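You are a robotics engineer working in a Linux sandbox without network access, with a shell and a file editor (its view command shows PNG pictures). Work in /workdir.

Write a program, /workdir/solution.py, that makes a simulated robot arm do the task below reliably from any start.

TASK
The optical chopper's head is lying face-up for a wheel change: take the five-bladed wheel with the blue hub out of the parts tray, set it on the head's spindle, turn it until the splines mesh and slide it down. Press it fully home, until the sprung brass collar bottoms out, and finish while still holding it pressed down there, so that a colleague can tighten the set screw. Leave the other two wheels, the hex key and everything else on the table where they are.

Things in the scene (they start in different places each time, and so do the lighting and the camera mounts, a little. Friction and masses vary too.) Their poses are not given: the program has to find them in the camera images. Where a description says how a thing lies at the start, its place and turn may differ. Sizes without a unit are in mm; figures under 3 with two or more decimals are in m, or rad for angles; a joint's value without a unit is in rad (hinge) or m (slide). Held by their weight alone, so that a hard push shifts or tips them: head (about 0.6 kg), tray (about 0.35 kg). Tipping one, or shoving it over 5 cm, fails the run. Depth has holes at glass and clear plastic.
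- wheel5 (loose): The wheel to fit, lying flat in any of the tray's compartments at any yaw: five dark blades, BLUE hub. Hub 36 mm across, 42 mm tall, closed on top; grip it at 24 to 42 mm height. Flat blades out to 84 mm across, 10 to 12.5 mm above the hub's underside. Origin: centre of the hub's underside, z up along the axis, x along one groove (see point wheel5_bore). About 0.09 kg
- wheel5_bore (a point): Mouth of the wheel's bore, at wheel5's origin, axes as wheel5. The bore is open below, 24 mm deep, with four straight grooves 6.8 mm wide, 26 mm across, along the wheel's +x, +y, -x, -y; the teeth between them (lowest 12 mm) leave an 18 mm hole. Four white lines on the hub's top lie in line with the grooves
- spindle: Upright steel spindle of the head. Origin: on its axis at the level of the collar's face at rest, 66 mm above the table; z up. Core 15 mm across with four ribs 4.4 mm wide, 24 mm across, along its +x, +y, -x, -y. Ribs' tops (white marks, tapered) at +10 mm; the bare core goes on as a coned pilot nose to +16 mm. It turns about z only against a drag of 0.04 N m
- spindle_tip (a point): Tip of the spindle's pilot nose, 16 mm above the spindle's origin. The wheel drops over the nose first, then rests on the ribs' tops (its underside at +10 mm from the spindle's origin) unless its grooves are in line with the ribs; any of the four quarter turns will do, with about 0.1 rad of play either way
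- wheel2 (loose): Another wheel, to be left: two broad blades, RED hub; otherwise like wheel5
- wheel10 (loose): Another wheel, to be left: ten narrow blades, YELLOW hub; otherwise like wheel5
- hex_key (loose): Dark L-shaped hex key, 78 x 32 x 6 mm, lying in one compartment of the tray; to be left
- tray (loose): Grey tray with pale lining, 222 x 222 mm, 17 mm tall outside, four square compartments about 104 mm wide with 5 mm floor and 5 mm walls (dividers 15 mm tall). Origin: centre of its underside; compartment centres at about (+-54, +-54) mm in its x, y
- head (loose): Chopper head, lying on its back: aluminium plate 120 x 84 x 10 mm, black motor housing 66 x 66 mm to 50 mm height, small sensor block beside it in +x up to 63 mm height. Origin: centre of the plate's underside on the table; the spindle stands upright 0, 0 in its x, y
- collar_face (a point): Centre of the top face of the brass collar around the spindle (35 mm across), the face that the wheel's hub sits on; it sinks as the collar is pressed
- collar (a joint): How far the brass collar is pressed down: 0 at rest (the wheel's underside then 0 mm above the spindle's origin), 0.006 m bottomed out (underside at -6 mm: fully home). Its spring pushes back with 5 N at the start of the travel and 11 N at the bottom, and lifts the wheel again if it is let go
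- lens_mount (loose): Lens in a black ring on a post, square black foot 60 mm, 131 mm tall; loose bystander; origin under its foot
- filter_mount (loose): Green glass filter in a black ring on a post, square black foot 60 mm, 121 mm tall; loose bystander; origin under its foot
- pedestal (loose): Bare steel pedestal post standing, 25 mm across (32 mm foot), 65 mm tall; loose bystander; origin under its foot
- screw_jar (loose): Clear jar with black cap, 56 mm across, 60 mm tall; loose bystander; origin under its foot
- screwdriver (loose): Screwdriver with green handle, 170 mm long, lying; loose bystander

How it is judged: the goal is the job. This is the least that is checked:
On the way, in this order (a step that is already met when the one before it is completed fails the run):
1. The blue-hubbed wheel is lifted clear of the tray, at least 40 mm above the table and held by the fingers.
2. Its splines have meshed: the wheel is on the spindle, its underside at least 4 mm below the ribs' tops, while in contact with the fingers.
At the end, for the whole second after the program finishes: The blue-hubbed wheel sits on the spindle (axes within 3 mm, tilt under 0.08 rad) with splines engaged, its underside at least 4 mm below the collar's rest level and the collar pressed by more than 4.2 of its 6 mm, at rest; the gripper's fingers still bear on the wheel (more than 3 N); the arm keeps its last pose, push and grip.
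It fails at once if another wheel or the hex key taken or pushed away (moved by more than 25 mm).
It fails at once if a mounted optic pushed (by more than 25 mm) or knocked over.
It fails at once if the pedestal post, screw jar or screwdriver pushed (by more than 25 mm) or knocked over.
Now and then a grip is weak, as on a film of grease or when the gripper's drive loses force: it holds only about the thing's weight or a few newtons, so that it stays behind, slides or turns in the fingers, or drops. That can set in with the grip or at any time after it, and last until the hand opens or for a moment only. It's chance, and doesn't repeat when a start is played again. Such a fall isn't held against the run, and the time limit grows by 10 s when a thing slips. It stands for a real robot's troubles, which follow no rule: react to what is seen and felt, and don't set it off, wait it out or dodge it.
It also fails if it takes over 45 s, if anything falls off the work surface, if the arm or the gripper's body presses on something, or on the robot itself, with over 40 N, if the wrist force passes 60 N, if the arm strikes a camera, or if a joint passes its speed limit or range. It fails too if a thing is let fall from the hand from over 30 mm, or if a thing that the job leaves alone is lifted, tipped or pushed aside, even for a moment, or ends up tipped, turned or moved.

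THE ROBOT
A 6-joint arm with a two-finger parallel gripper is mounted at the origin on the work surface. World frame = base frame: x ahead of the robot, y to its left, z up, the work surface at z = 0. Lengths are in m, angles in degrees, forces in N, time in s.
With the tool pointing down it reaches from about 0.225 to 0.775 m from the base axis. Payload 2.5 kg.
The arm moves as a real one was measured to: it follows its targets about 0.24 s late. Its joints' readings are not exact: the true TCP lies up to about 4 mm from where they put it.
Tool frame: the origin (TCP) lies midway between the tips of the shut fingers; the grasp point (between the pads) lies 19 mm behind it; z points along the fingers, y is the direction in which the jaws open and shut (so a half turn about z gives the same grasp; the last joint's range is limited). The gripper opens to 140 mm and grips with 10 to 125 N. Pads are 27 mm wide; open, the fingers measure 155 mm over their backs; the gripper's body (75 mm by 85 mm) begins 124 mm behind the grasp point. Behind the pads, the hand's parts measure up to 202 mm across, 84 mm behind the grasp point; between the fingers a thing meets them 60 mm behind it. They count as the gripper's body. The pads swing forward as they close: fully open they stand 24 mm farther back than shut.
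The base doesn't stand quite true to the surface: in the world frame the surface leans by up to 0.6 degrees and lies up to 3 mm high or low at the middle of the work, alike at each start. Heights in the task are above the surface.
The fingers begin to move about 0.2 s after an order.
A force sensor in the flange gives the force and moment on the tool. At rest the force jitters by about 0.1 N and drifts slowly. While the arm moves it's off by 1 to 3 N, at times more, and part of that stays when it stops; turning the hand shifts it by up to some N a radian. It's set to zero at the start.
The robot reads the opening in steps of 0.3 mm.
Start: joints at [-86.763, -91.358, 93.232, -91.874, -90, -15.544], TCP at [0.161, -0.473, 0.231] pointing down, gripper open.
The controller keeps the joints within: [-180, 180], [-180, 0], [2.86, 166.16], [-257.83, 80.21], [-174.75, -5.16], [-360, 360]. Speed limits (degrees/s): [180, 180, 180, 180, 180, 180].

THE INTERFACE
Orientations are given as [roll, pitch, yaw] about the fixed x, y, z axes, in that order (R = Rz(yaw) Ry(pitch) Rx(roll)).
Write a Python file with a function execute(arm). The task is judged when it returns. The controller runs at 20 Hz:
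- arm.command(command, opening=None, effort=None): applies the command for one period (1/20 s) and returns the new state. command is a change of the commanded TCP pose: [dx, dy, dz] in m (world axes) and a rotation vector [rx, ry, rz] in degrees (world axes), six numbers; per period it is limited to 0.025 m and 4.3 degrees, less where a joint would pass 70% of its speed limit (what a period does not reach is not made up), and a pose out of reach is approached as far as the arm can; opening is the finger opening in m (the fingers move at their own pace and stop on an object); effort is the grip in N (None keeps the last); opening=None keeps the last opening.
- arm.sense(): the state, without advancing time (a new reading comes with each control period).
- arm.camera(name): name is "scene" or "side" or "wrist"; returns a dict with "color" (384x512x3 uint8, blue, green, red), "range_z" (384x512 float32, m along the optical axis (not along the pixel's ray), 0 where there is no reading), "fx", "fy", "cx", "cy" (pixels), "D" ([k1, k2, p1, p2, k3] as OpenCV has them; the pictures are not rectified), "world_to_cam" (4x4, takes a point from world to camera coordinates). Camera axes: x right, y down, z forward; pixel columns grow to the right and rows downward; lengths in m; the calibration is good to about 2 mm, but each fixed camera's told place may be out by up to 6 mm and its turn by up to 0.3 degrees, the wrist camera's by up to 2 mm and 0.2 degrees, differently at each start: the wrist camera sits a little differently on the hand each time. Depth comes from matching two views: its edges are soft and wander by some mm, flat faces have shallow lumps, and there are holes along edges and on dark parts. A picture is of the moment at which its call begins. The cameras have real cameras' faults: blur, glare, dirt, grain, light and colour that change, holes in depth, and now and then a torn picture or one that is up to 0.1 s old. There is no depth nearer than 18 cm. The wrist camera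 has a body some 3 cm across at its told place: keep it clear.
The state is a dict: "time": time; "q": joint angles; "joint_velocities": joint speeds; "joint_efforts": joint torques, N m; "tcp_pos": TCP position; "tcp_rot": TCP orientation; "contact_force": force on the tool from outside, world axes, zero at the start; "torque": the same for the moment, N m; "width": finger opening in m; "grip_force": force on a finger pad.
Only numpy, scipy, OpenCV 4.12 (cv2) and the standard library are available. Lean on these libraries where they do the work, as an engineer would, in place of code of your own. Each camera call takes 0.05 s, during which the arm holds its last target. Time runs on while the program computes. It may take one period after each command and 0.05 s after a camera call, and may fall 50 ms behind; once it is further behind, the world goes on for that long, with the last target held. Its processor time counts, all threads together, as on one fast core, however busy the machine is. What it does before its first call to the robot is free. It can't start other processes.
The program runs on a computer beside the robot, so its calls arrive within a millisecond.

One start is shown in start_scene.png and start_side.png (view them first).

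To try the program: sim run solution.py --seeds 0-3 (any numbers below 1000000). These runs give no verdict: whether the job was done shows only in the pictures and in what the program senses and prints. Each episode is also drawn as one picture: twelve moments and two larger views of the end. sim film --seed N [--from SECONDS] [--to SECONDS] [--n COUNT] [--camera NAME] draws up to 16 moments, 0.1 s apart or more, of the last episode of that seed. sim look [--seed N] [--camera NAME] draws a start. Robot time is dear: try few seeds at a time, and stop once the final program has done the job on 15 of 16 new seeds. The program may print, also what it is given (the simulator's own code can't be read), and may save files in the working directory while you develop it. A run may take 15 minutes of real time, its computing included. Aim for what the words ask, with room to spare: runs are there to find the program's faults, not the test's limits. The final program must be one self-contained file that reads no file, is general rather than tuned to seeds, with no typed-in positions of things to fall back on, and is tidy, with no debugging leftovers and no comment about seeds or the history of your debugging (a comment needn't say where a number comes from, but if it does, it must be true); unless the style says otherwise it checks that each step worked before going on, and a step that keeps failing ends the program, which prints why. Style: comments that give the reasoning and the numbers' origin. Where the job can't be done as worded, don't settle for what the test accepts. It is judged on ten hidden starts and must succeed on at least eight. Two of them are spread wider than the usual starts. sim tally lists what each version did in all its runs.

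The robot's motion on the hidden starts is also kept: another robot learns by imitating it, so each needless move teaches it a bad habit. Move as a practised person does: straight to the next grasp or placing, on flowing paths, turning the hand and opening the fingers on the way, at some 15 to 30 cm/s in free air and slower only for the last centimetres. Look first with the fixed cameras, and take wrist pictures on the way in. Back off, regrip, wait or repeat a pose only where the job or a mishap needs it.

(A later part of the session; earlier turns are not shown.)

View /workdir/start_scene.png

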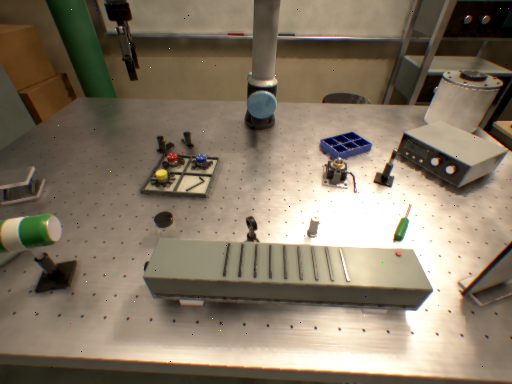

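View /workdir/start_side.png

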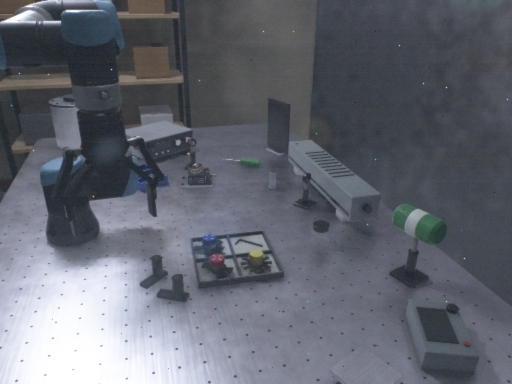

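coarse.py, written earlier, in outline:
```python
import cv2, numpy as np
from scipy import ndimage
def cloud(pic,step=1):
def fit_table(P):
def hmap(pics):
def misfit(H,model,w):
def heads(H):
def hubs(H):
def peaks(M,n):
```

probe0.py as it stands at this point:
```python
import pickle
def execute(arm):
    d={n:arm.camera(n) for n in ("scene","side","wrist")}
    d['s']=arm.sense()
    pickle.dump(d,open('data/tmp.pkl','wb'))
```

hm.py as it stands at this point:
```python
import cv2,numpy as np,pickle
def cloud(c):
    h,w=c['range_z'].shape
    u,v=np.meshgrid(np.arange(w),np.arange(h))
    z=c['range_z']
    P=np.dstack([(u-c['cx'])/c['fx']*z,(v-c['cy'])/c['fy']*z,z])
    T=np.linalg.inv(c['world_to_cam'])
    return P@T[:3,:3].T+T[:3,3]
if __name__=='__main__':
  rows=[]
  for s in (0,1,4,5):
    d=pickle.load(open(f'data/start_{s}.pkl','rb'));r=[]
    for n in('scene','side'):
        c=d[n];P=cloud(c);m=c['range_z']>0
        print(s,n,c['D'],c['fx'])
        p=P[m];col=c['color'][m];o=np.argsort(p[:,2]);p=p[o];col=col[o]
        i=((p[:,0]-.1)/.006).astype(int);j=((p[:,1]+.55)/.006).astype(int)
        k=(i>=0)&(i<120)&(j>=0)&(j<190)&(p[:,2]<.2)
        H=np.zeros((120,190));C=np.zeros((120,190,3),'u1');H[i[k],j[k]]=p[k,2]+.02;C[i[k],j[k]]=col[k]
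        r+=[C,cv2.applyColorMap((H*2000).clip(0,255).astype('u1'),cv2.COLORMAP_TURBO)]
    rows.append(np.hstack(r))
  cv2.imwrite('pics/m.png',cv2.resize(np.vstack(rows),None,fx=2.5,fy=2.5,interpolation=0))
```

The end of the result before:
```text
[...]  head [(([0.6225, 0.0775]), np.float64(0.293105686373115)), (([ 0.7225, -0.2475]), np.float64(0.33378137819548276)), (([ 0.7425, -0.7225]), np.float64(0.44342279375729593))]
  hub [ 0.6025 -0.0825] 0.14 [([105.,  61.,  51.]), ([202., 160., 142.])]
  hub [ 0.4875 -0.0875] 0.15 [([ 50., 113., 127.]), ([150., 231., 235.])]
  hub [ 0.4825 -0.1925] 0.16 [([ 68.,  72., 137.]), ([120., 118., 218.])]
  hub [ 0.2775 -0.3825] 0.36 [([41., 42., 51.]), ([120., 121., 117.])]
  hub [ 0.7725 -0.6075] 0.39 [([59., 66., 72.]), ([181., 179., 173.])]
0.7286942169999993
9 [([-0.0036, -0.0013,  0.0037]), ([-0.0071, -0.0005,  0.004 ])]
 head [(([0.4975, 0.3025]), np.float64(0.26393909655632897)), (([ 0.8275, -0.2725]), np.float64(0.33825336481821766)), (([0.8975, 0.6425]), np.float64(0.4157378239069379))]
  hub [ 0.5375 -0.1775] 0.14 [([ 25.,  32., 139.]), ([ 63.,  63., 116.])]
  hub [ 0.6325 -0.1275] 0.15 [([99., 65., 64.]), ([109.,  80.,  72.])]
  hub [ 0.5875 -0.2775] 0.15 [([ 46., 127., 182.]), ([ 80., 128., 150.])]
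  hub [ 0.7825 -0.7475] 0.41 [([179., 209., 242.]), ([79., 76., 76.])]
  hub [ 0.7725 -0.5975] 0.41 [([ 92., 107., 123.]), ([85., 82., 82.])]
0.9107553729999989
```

```bash
cd /workdir; cat > rec.txt <<'E'

import pickle as _pk
class _Rec:
    def __init__(s,a): s.a=a; s.st=[]; s.pics=[]
    def sense(s): return s.a.sense()
    def command(s,c,opening=None,effort=None):
        r=s.a.command(c,opening=opening,effort=effort); s.st.append(dict(r,cmd=np.array(c),opening=opening)); return r
    def camera(s,n):
        st=s.a.sense(); p=s.a.camera(n); s.pics.append(dict(p,name=n,state=st)); return p
_exec=execute
def execute(arm):
    r=_Rec(arm)
    try: _exec(r)
    finally: _pk.dump((r.st,r.pics),open('data/tmp.pkl','wb'))
E
cat > run.sh <<'E'
#!/bin/bash
# run.sh prog tag seeds...
p=$1; tag=$2; shift 2
cat $p rec.txt > dev_$p
for s in "$@"; do sim run dev_$p --seeds $s; mv data/tmp.pkl data/${tag}_$s.pkl; done
E
chmod +x run.sh
gen(){ cat > probe1.py <<E
import numpy as np
def execute(arm):
    W=np.array($1);Hd=np.array($2)
    s=arm.sense();cur=np.r_[s['tcp_pos'],s['tcp_rot'][2]]
    def go(g,T,op=None,ef=None,every=5):
        nonlocal cur
        a=cur.copy();n=int(T*20)
        for i in range(1,n+1):
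            u=i/n;p=a+(np.array(g)-a)*(u*u*(3-2*u));d=p-cur;cur=p
            arm.command([*d[:3],0,0,d[3]],op,ef)
            if i%every==0: arm.camera('wrist')
    go([*W,.09,0],2,.066,60)
    go([*W,.027+$3,0],1)
    go(cur,1.25,0)
    go([*W,.13,10],1)
    go([Hd[0]-.04,Hd[1]-.07,.125,60],2.5)
    go(cur,.75)
    go([*Hd,.12,60],1.25)
    go(cur,.5)
E
}
gen "[.4425,-.3675]" "[.5675,.3175]" .004; ./run.sh probe1.py p1 0
gen "[.6325,-.1025]" "[.5225,.1325]" .002; ./run.sh probe1.py p1 4
cat > sheet.py <<'E'
import sys,pickle,cv2,numpy as np
st,pics=pickle.load(open(f'data/{sys.argv[1]}.pkl','rb'))
pics=[p for p in pics if p['name']=='wrist']
idx=np.linspace(0,len(pics)-1,12).astype(int) if len(sys.argv)<3 else eval(sys.argv[2])
I=[cv2.putText(pics[i]['color'].copy(),'%d t=%.2f'%(i,pics[i]['state']['time']),(5,20),0,.6,(0,0,255),2) for i in idx]
cv2.imwrite('pics/m.png',np.vstack([np.hstack(I[i:i+4]) for i in range(0,len(I),4)]))
E
python3 sheet.py p1_0
```

View /workdir/pics/m.png

```text
seed 0: ran (13.68 s, 0.08 s of it while the program computed)
  peaks (forces smoothed over 0.04 s; joint_speed as a share of its limit): {'wrist_N': 9.59, 'joint_speed': 0.22}
seed 0 drawn, picture: /workdir/pics/film_12_0.png
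1 run
seed 4: ran (13.67 s, 0.07 s of it while the program computed)
  peaks (forces smoothed over 0.04 s; joint_speed as a share of its limit): {'wrist_N': 8.55, 'joint_speed': 0.27}
seed 4 drawn, picture: /workdir/pics/film_13_4.png
1 run
```

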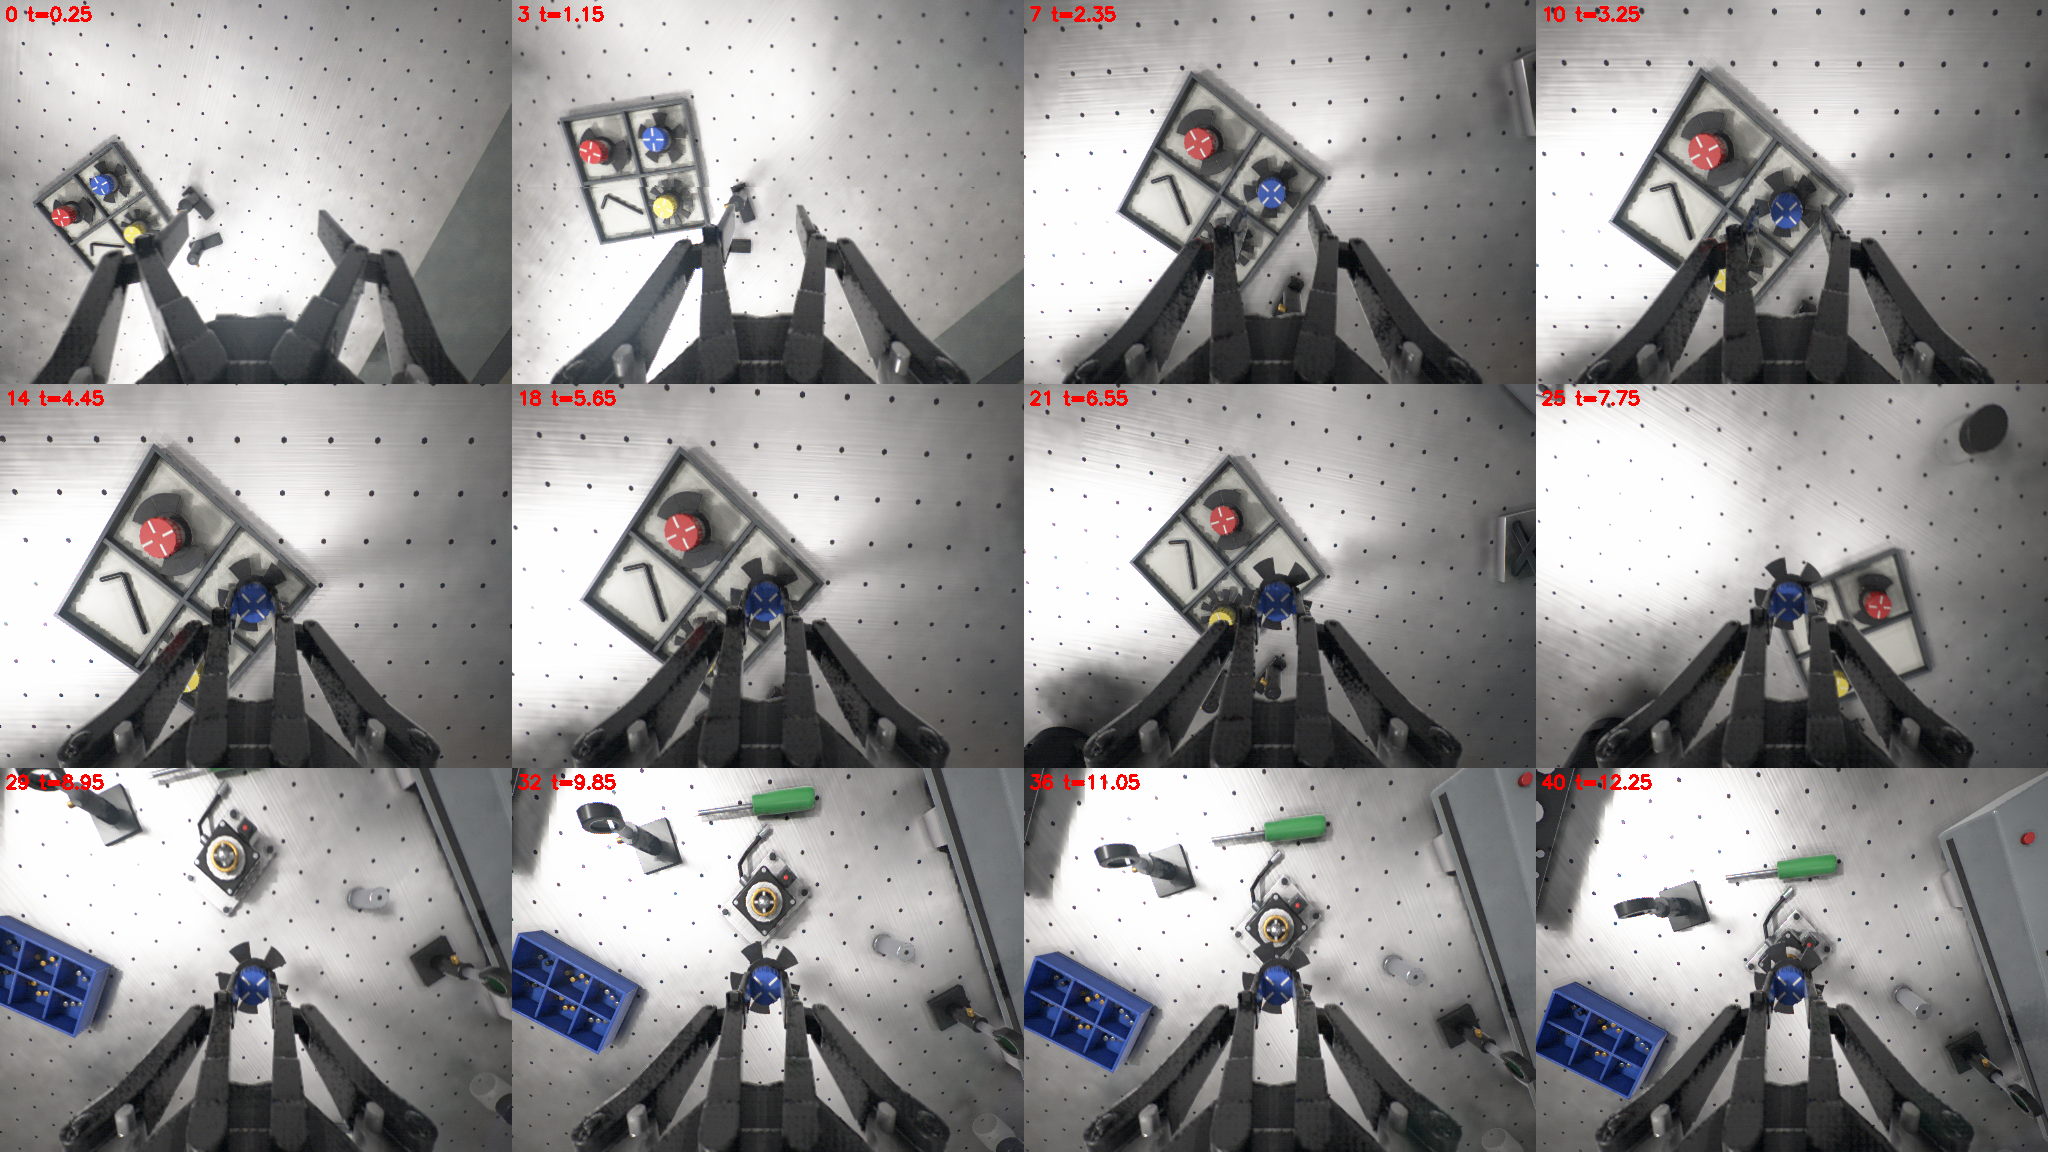

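```bash
cd /workdir; cat > z.py <<'E'
import pickle,cv2,numpy as np
from coarse import proj
from hm import cloud
from scipy.spatial.transform import Rotation as Ro
np.set_printoptions(precision=4,suppress=True,linewidth=200)
rows=[]
def patch(p,c):
    g=np.arange(-100,100)*.0004;X,Y=np.meshgrid(g,g)
    uv=proj(p,np.dstack([X+c[0],Y+c[1],0*X+c[2]])).astype('f4')
    Z=cloud(p)[...,2].astype('f4');Z[p['range_z']==0]=-1
    return np.vstack([cv2.remap(p['color'],uv,None,cv2.INTER_CUBIC),cv2.applyColorMap(((cv2.remap(Z,uv,None,0)-c[2])*4000+128).clip(0,255).astype('u1'),cv2.COLORMAP_TURBO)])
for s,W,H in((0,[.4425,-.3675,.053],[.5675,.3175,.07]),(4,[.6325,-.1025,.05],[.5225,.1325,.07])):
    st,pics=pickle.load(open(f'data/p1_{s}.pkl','rb'))
    rows.append(np.hstack([patch(pics[i],W) for i in (3,5,7,9,11,13)]+[patch(pics[i],pics[i]['state']['tcp_pos']+[0,0,.02]) for i in (22,26,33)]))
    rows.append(np.hstack([patch(pics[i],H) for i in range(28,37)]))
    for p in pics[::8]:
        T=np.linalg.inv(p['world_to_cam']);R=Ro.from_euler('xyz',p['state']['tcp_rot'],degrees=True).as_matrix()
        print(R.T@(T[:3,3]-p['state']['tcp_pos']),R.T@T[:3,2])
cv2.imwrite('pics/m.png',np.vstack(rows))
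c=np.array([ 0.16098366, -0.47337997,  0.23119296])
for i,s in enumerate(st):
    c=c+s['cmd'][:3]
    if i<24 or i%3==0:print('%.2f'%s['time'],c,s['tcp_pos'],s['contact_force'].round(1),s['torque'].round(2),'%.4f %.1f'%(s['width'],s['grip_force']))
E
python3 z.py
```

View /workdir/pics/m.png

```text
[ 0.0811  0.0038 -0.2235] [-0.2442 -0.0001  0.9697]
[ 0.0811  0.0038 -0.2235] [-0.2442 -0.0001  0.9697]
[ 0.0811  0.0038 -0.2235] [-0.2442 -0.0001  0.9697]
[ 0.0811  0.0038 -0.2235] [-0.2442 -0.0001  0.9697]
[ 0.0811  0.0038 -0.2235] [-0.2442 -0.0001  0.9697]
[ 0.0811  0.0038 -0.2235] [-0.2442 -0.0001  0.9697]
[ 0.0811  0.0038 -0.2235] [-0.2442 -0.0001  0.9697]
[ 0.0811  0.0038 -0.2235] [-0.2442 -0.0001  0.9697]
[ 0.0811  0.0038 -0.2235] [-0.2442 -0.0001  0.9697]
[ 0.0811  0.0038 -0.2235] [-0.2442 -0.0001  0.9697]
[ 0.0811  0.0038 -0.2235] [-0.2442 -0.0001  0.9697]
[ 0.0811  0.0038 -0.2235] [-0.2442 -0.0001  0.9697]
0.05 [ 0.1619 -0.4727  0.2309] [ 0.161  -0.4734  0.2312] [-0.   0.  -0.1] [-0.    0.01 -0.02] 0.1399 0.0
0.10 [ 0.1644 -0.4707  0.2302] [ 0.1611 -0.4733  0.2312] [-0.1 -0.1  0.1] [-0.    0.01  0.  ] 0.1399 0.0
0.15 [ 0.1685 -0.4674  0.2289] [ 0.1613 -0.4731  0.2311] [ 0.2 -0.3  0.4] [-0.03  0.03 -0.01] 0.1399 0.0
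0.20 [ 0.1742 -0.463   0.2272] [ 0.1622 -0.4725  0.2308] [-0.3 -0.6  0.5] [-0.06  0.07  0.  ] 0.1399 0.0
0.25 [ 0.1812 -0.4574  0.2251] [ 0.1638 -0.4712  0.2303] [-0.3 -0.2  0.5] [-0.05  0.05 -0.02] 0.1300 0.0
0.35 [ 0.1896 -0.4508  0.2226] [ 0.17   -0.4664  0.2285] [ 0.3  0.1 -0.3] [ 0.01 -0.02 -0.  ] 0.1052 0.0
0.40 [ 0.1993 -0.4433  0.2197] [ 0.1736 -0.4636  0.2274] [-0.5 -0.1  0.2] [-0.07  0.05 -0.  ] 0.0927 0.0
0.45 [ 0.21   -0.4348  0.2165] [ 0.1781 -0.4602  0.2261] [-0.5  0.4  0.3] [-0.07  0.08 -0.01] 0.0800 0.0
0.50 [ 0.2219 -0.4255  0.213 ] [ 0.1838 -0.4558  0.2244] [ 0.  -0.2  0.3] [-0.05  0.08 -0.02] 0.0682 0.0
0.55 [ 0.2347 -0.4154  0.2091] [ 0.191  -0.4504  0.2223] [-1.3 -0.5 -0.7] [-0.09  0.1  -0.  ] 0.0660 0.0
0.65 [ 0.2483 -0.4047  0.205 ] [ 0.2085 -0.4371  0.2171] [ 1.6  0.4 -0. ] [ 0.08 -0.12 -0.01] 0.0660 0.0
0.70 [ 0.2628 -0.3933  0.2007] [ 0.2169 -0.4305  0.2147] [-0.  -0.8  0.2] [-0.05  0.05 -0.01] 0.0660 0.0
0.75 [ 0.278  -0.3813  0.1961] [ 0.226  -0.4236  0.212 ] [-0.5 -0.   0.3] [-0.07  0.09 -0.01] 0.0660 0.0
0.80 [ 0.2938 -0.3689  0.1914] [ 0.2363 -0.4157  0.2089] [ 0.9 -0.7  1.2] [-0.06  0.08 -0.01] 0.0660 0.0
0.85 [ 0.3102 -0.356   0.1865] [ 0.248  -0.4069  0.2055] [0.2 0.3 0.2] [-0.07  0.07 -0.  ] 0.0660 0.0
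0.95 [ 0.327  -0.3428  0.1815] [ 0.2739 -0.3871  0.1978] [ 2.8 -0.1 -1.7] [ 0.09 -0.21  0.02] 0.0660 0.0
1.00 [ 0.3441 -0.3293  0.1764] [ 0.2856 -0.3779  0.1943] [ 1.2 -0.8 -0.5] [-0.03 -0.01 -0.01] 0.0660 0.0
1.05 [ 0.3615 -0.3157  0.1711] [ 0.2976 -0.3685  0.1907] [1.4 0.  1.1] [-0.09  0.05  0.  ] 0.0660 0.0
1.10 [ 0.3791 -0.3018  0.1659] [ 0.3108 -0.3584  0.1867] [ 1.1 -1.1  0.8] [-0.1   0.05  0.01] 0.0660 0.0
1.15 [ 0.3967 -0.2879  0.1606] [ 0.3251 -0.3475  0.1825] [ 1.1 -1.3  1.1] [-0.09  0.03 -0.  ] 0.0660 0.0
1.25 [ 0.4144 -0.274   0.1553] [ 0.3554 -0.3243  0.1736] [ 3.6 -0.1 -0.1] [ 0.08 -0.25  0.02] 0.0660 0.0
1.30 [ 0.432  -0.2602  0.15  ] [ 0.3686 -0.3136  0.1696] [ 1.8 -0.6  0.3] [-0.04 -0.03 -0.  ] 0.0660 0.0
1.35 [ 0.4494 -0.2465  0.1448] [ 0.3819 -0.3031  0.1656] [ 2.1 -1.5 -0.1] [-0.07  0.01  0.01] 0.0660 0.0
1.40 [ 0.4665 -0.233   0.1397] [ 0.3961 -0.2921  0.1614] [ 2.2 -2.  -0.8] [-0.08  0.01  0.02] 0.0660 0.0
1.45 [ 0.4833 -0.2198  0.1347] [ 0.4111 -0.2805  0.1571] [ 3.3 -1.5 -0.4] [-0.1  -0.02  0.01] 0.0660 0.0
1.65 [ 0.5307 -0.1826  0.1205] [ 0.4679 -0.2355  0.1401] [ 2.3 -2.9  0.2] [-0.08 -0.06  0.04] 0.0660 0.0
1.85 [ 0.5716 -0.1504  0.1082] [ 0.5225 -0.1924  0.124 ] [ 5.6 -0.1 -0.3] [ 0.07 -0.29  0.04] 0.0660 0.0
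2.00 [ 0.6039 -0.125   0.0986] [ 0.5558 -0.1653  0.1139] [ 4.2 -1.8  0.8] [-0.05 -0.12  0.05] 0.0660 0.0
2.20 [ 0.6249 -0.1084  0.0923] [ 0.5947 -0.1339  0.1019] [ 4.7 -0.7  0. ] [-0.   -0.18  0.03] 0.0660 0.0
2.35 [ 0.6325 -0.1025  0.09  ] [ 0.6143 -0.1177  0.0958] [ 5.9 -1.1 -0.5] [-0.   -0.23  0.05] 0.0660 0.0
2.55 [ 0.6325 -0.1025  0.0863] [ 0.6281 -0.1061  0.0912] [ 4.7 -1.4 -0.1] [-0.01 -0.18  0.04] 0.0660 0.0
2.75 [ 0.6325 -0.1025  0.0768] [ 0.6317 -0.1032  0.086 ] [ 4.7 -1.   0.3] [-0.02 -0.15  0.04] 0.0660 0.0
2.90 [ 0.6325 -0.1025  0.0641] [ 0.6323 -0.1027  0.0797] [ 5.  -1.1  0.9] [-0.04 -0.14  0.05] 0.0660 0.0
3.10 [ 0.6325 -0.1025  0.0505] [ 0.6325 -0.1026  0.0666] [ 4.4 -1.3  0.4] [-0.06 -0.13  0.04] 0.0660 0.0
3.25 [ 0.6325 -0.1025  0.0385] [ 0.6326 -0.1026  0.0561] [ 5.  -0.9 -0.3] [-0.04 -0.14  0.06] 0.0660 0.0
3.45 [ 0.6325 -0.1025  0.0307] [ 0.6325 -0.1025  0.0426] [ 5.9 -1.7  0.3] [-0.05 -0.16  0.04] 0.0660 0.0
3.65 [ 0.6325 -0.1025  0.029 ] [ 0.6325 -0.1025  0.0332] [ 5.3 -0.6 -0.7] [-0.02 -0.18  0.04] 0.0660 0.0
3.80 [ 0.6325 -0.1025  0.029 ] [ 0.6325 -0.1025  0.0303] [ 4.6 -1.   0.3] [-0.05 -0.14  0.05] 0.0660 0.0
4.00 [ 0.6325 -0.1025  0.029 ] [ 0.6329 -0.1026  0.0299] [ 3.9 -0.6  8.1] [0.16 0.14 0.04] 0.0320 60.3
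4.15 [ 0.6325 -0.1025  0.029 ] [ 0.6329 -0.1026  0.0297] [ 4.6 -0.8  6.8] [ 0.1  -0.12  0.03] 0.0320 60.6
4.35 [ 0.6325 -0.1025  0.029 ] [ 0.6326 -0.1025  0.0291] [ 4.9 -1.7  0.5] [-0.09 -0.18  0.06] 0.0356 3.0
4.55 [ 0.6325 -0.1025  0.029 ] [ 0.6325 -0.1025  0.029 ] [ 5.1 -1.5  0.7] [-0.1  -0.15  0.06] 0.0356 2.9
4.70 [ 0.6325 -0.1025  0.029 ] [ 0.6325 -0.1025  0.029 ] [ 5.2 -1.8  0.6] [-0.09 -0.17  0.05] 0.0356 2.9
4.90 [ 0.6325 -0.1025  0.029 ] [ 0.6325 -0.1025  0.029 ] [ 5.1 -1.8  0.4] [-0.1  -0.17  0.03] 0.0356 2.9
5.05 [ 0.6325 -0.1025  0.029 ] [ 0.6325 -0.1025  0.029 ] [ 5.1 -1.7  0.5] [-0.1  -0.16  0.05] 0.0356 2.9
5.25 [ 0.6325 -0.1025  0.0351] [ 0.6324 -0.1025  0.0292] [ 5.  -1.7 -0.3] [-0.11 -0.14  0.04] 0.0356 2.9
5.45 [ 0.6325 -0.1025  0.0508] [ 0.6324 -0.1025  0.0359] [ 5.  -1.4 -1.8] [-0.06 -0.16  0.04] 0.0315 64.4
5.60 [ 0.6325 -0.1025  0.0719] [ 0.6324 -0.1025  0.0459] [ 5.  -0.6 -2. ] [-0.03 -0.14  0.04] 0.0315 64.4
5.80 [ 0.6325 -0.1025  0.0944] [ 0.6327 -0.1026  0.0676] [ 5.4 -1.3 -0.9] [-0.05 -0.16  0.05] 0.0315 64.4
5.95 [ 0.6325 -0.1025  0.1142] [ 0.6326 -0.1026  0.0849] [ 5.  -1.8 -1.9] [-0.07 -0.17  0.05] 0.0315 64.4
6.15 [ 0.6325 -0.1025  0.1272] [ 0.6327 -0.1026  0.1073] [ 5.7 -1.4 -2.1] [-0.06 -0.16  0.07] 0.0315 64.4
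6.35 [ 0.6323 -0.1023  0.13  ] [ 0.6327 -0.1026  0.1229] [ 4.9 -2.  -0.8] [-0.08 -0.16  0.05] 0.0315 64.4
6.50 [ 0.6298 -0.0995  0.1299] [ 0.6323 -0.1023  0.1277] [ 5.7 -1.1 -1.2] [-0.08 -0.18  0.08] 0.0315 64.4
6.70 [ 0.6245 -0.0937  0.1297] [ 0.6299 -0.0996  0.1293] [ 6.4 -1.9 -1.6] [-0.07 -0.19  0.07] 0.0315 64.4
6.85 [ 0.6169 -0.0853  0.1295] [ 0.6262 -0.0957  0.1295] [ 6.1 -1.3 -1.4] [-0.08 -0.2   0.08] 0.0315 64.4
7.05 [ 0.6074 -0.0748  0.1292] [ 0.6189 -0.0875  0.1294] [ 6.3 -1.  -0.8] [-0.07 -0.21  0.06] 0.0315 64.4
7.25 [ 0.5963 -0.0626  0.1288] [ 0.6085 -0.076   0.1291] [ 6.1 -0.4 -1.3] [ 0.02 -0.15  0.07] 0.0315 64.4
7.40 [ 0.584  -0.0491  0.1284] [ 0.6002 -0.0669  0.1289] [ 6.2 -1.1 -1.3] [-0.05 -0.2   0.07] 0.0315 64.4
7.60 [ 0.5709 -0.0348  0.1279] [ 0.5867 -0.052   0.1285] [ 7.  -0.4 -0.9] [-0.03 -0.2   0.07] 0.0315 64.4
7.75 [ 0.5575 -0.02    0.1275] [ 0.5764 -0.0406  0.1281] [ 7.4 -0.2 -1.3] [-0.04 -0.24  0.07] 0.0315 64.4
7.95 [ 0.5441 -0.0052  0.127 ] [ 0.5617 -0.0244  0.1277] [ 7.   1.  -1.2] [-0.03 -0.24  0.07] 0.0315 64.4
8.15 [0.531  0.0091 0.1266] [ 0.5464 -0.0075  0.1271] [ 7.   0.1 -0.6] [ 0.08 -0.15  0.09] 0.0315 64.4
8.30 [0.5187 0.0226 0.1262] [0.5361 0.0038 0.1268] [ 7.3  1.1 -0.4] [-0.02 -0.21  0.09] 0.0315 64.4
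8.50 [0.5076 0.0348 0.1258] [0.5219 0.0194 0.1263] [ 6.6  0.7 -1.4] [ 0.01 -0.22  0.1 ] 0.0315 64.5
8.65 [0.4981 0.0453 0.1255] [0.5126 0.0296 0.126 ] [ 7.8  0.5 -1.3] [ 0.01 -0.23  0.08] 0.0315 64.5
8.85 [0.4905 0.0537 0.1253] [0.5014 0.0419 0.1256] [ 7.3  1.3 -1.3] [-0.   -0.21  0.08] 0.0315 64.5
9.05 [0.4852 0.0595 0.1251] [0.4923 0.0518 0.1253] [ 6.8  1.3 -0.7] [ 0.05 -0.19  0.09] 0.0315 64.5
9.20 [0.4827 0.0623 0.125 ] [0.4876 0.0569 0.1252] [ 7.4  1.8 -0.6] [ 0.04 -0.2   0.09] 0.0315 64.5
9.40 [0.4825 0.0625 0.125 ] [0.4838 0.0611 0.125 ] [ 7.5  1.8 -1. ] [ 0.06 -0.18  0.09] 0.0315 64.5
9.55 [0.4825 0.0625 0.125 ] [0.4828 0.0621 0.1249] [ 8.1  1.4 -0.6] [ 0.03 -0.22  0.08] 0.0315 64.5
9.75 [0.4825 0.0625 0.125 ] [0.4825 0.0624 0.1249] [ 8.3  1.2 -0.9] [ 0.   -0.25  0.11] 0.0315 64.5
9.95 [0.4825 0.0625 0.125 ] [0.4824 0.0625 0.1249] [ 8.3  0.8 -1.2] [ 0.01 -0.25  0.09] 0.0315 64.5
10.10 [0.4825 0.0625 0.125 ] [0.4824 0.0625 0.1249] [ 8.4  1.2 -1. ] [ 0.01 -0.25  0.09] 0.0315 64.5
10.30 [0.4832 0.0638 0.1249] [0.4824 0.0625 0.1249] [ 8.2  1.1 -1.1] [ 0.   -0.24  0.1 ] 0.0315 64.5
10.45 [0.4867 0.0698 0.1245] [0.483  0.0636 0.1248] [ 7.4  1.1 -1. ] [-0.01 -0.21  0.09] 0.0315 64.5
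10.65 [0.4922 0.0794 0.1238] [0.4859 0.0686 0.1245] [ 7.4  0.8 -1.4] [-0.03 -0.19  0.09] 0.0315 64.5
10.85 [0.4989 0.0912 0.1229] [0.4917 0.0785 0.1238] [ 7.6  2.  -1.1] [ 0.06 -0.24  0.08] 0.0315 64.5
11.00 [0.5061 0.1038 0.122 ] [0.4966 0.087  0.1232] [ 7.7  1.4 -1. ] [-0.01 -0.2   0.1 ] 0.0315 64.5
11.20 [0.5128 0.1156 0.1212] [0.5044 0.1007 0.1222] [ 7.7  1.2 -1.1] [ 0.03 -0.21  0.09] 0.0315 64.5
11.35 [0.5183 0.1252 0.1205] [0.5099 0.1103 0.1215] [ 7.1  1.3 -1.2] [ 0.01 -0.22  0.09] 0.0315 64.5
11.55 [0.5218 0.1312 0.1201] [0.5163 0.1217 0.1207] [ 7.8  1.5 -1.6] [ 0.03 -0.22  0.09] 0.0315 64.5
11.75 [0.5225 0.1325 0.12  ] [0.5205 0.1291 0.1201] [ 8.2  1.7 -1.1] [ 0.06 -0.25  0.1 ] 0.0315 64.5
11.90 [0.5225 0.1325 0.12  ] [0.5218 0.1314 0.12  ] [ 7.8  1.2 -0.9] [ 0.03 -0.24  0.11] 0.0315 64.5
12.10 [0.5225 0.1325 0.12  ] [0.5223 0.1323 0.1199] [ 8.   1.4 -1.2] [ 0.03 -0.24  0.09] 0.0315 64.5
12.25 [0.5225 0.1325 0.12  ] [0.5224 0.1324 0.1199] [ 8.2  1.9 -1.5] [ 0.04 -0.24  0.11] 0.0315 64.5
```

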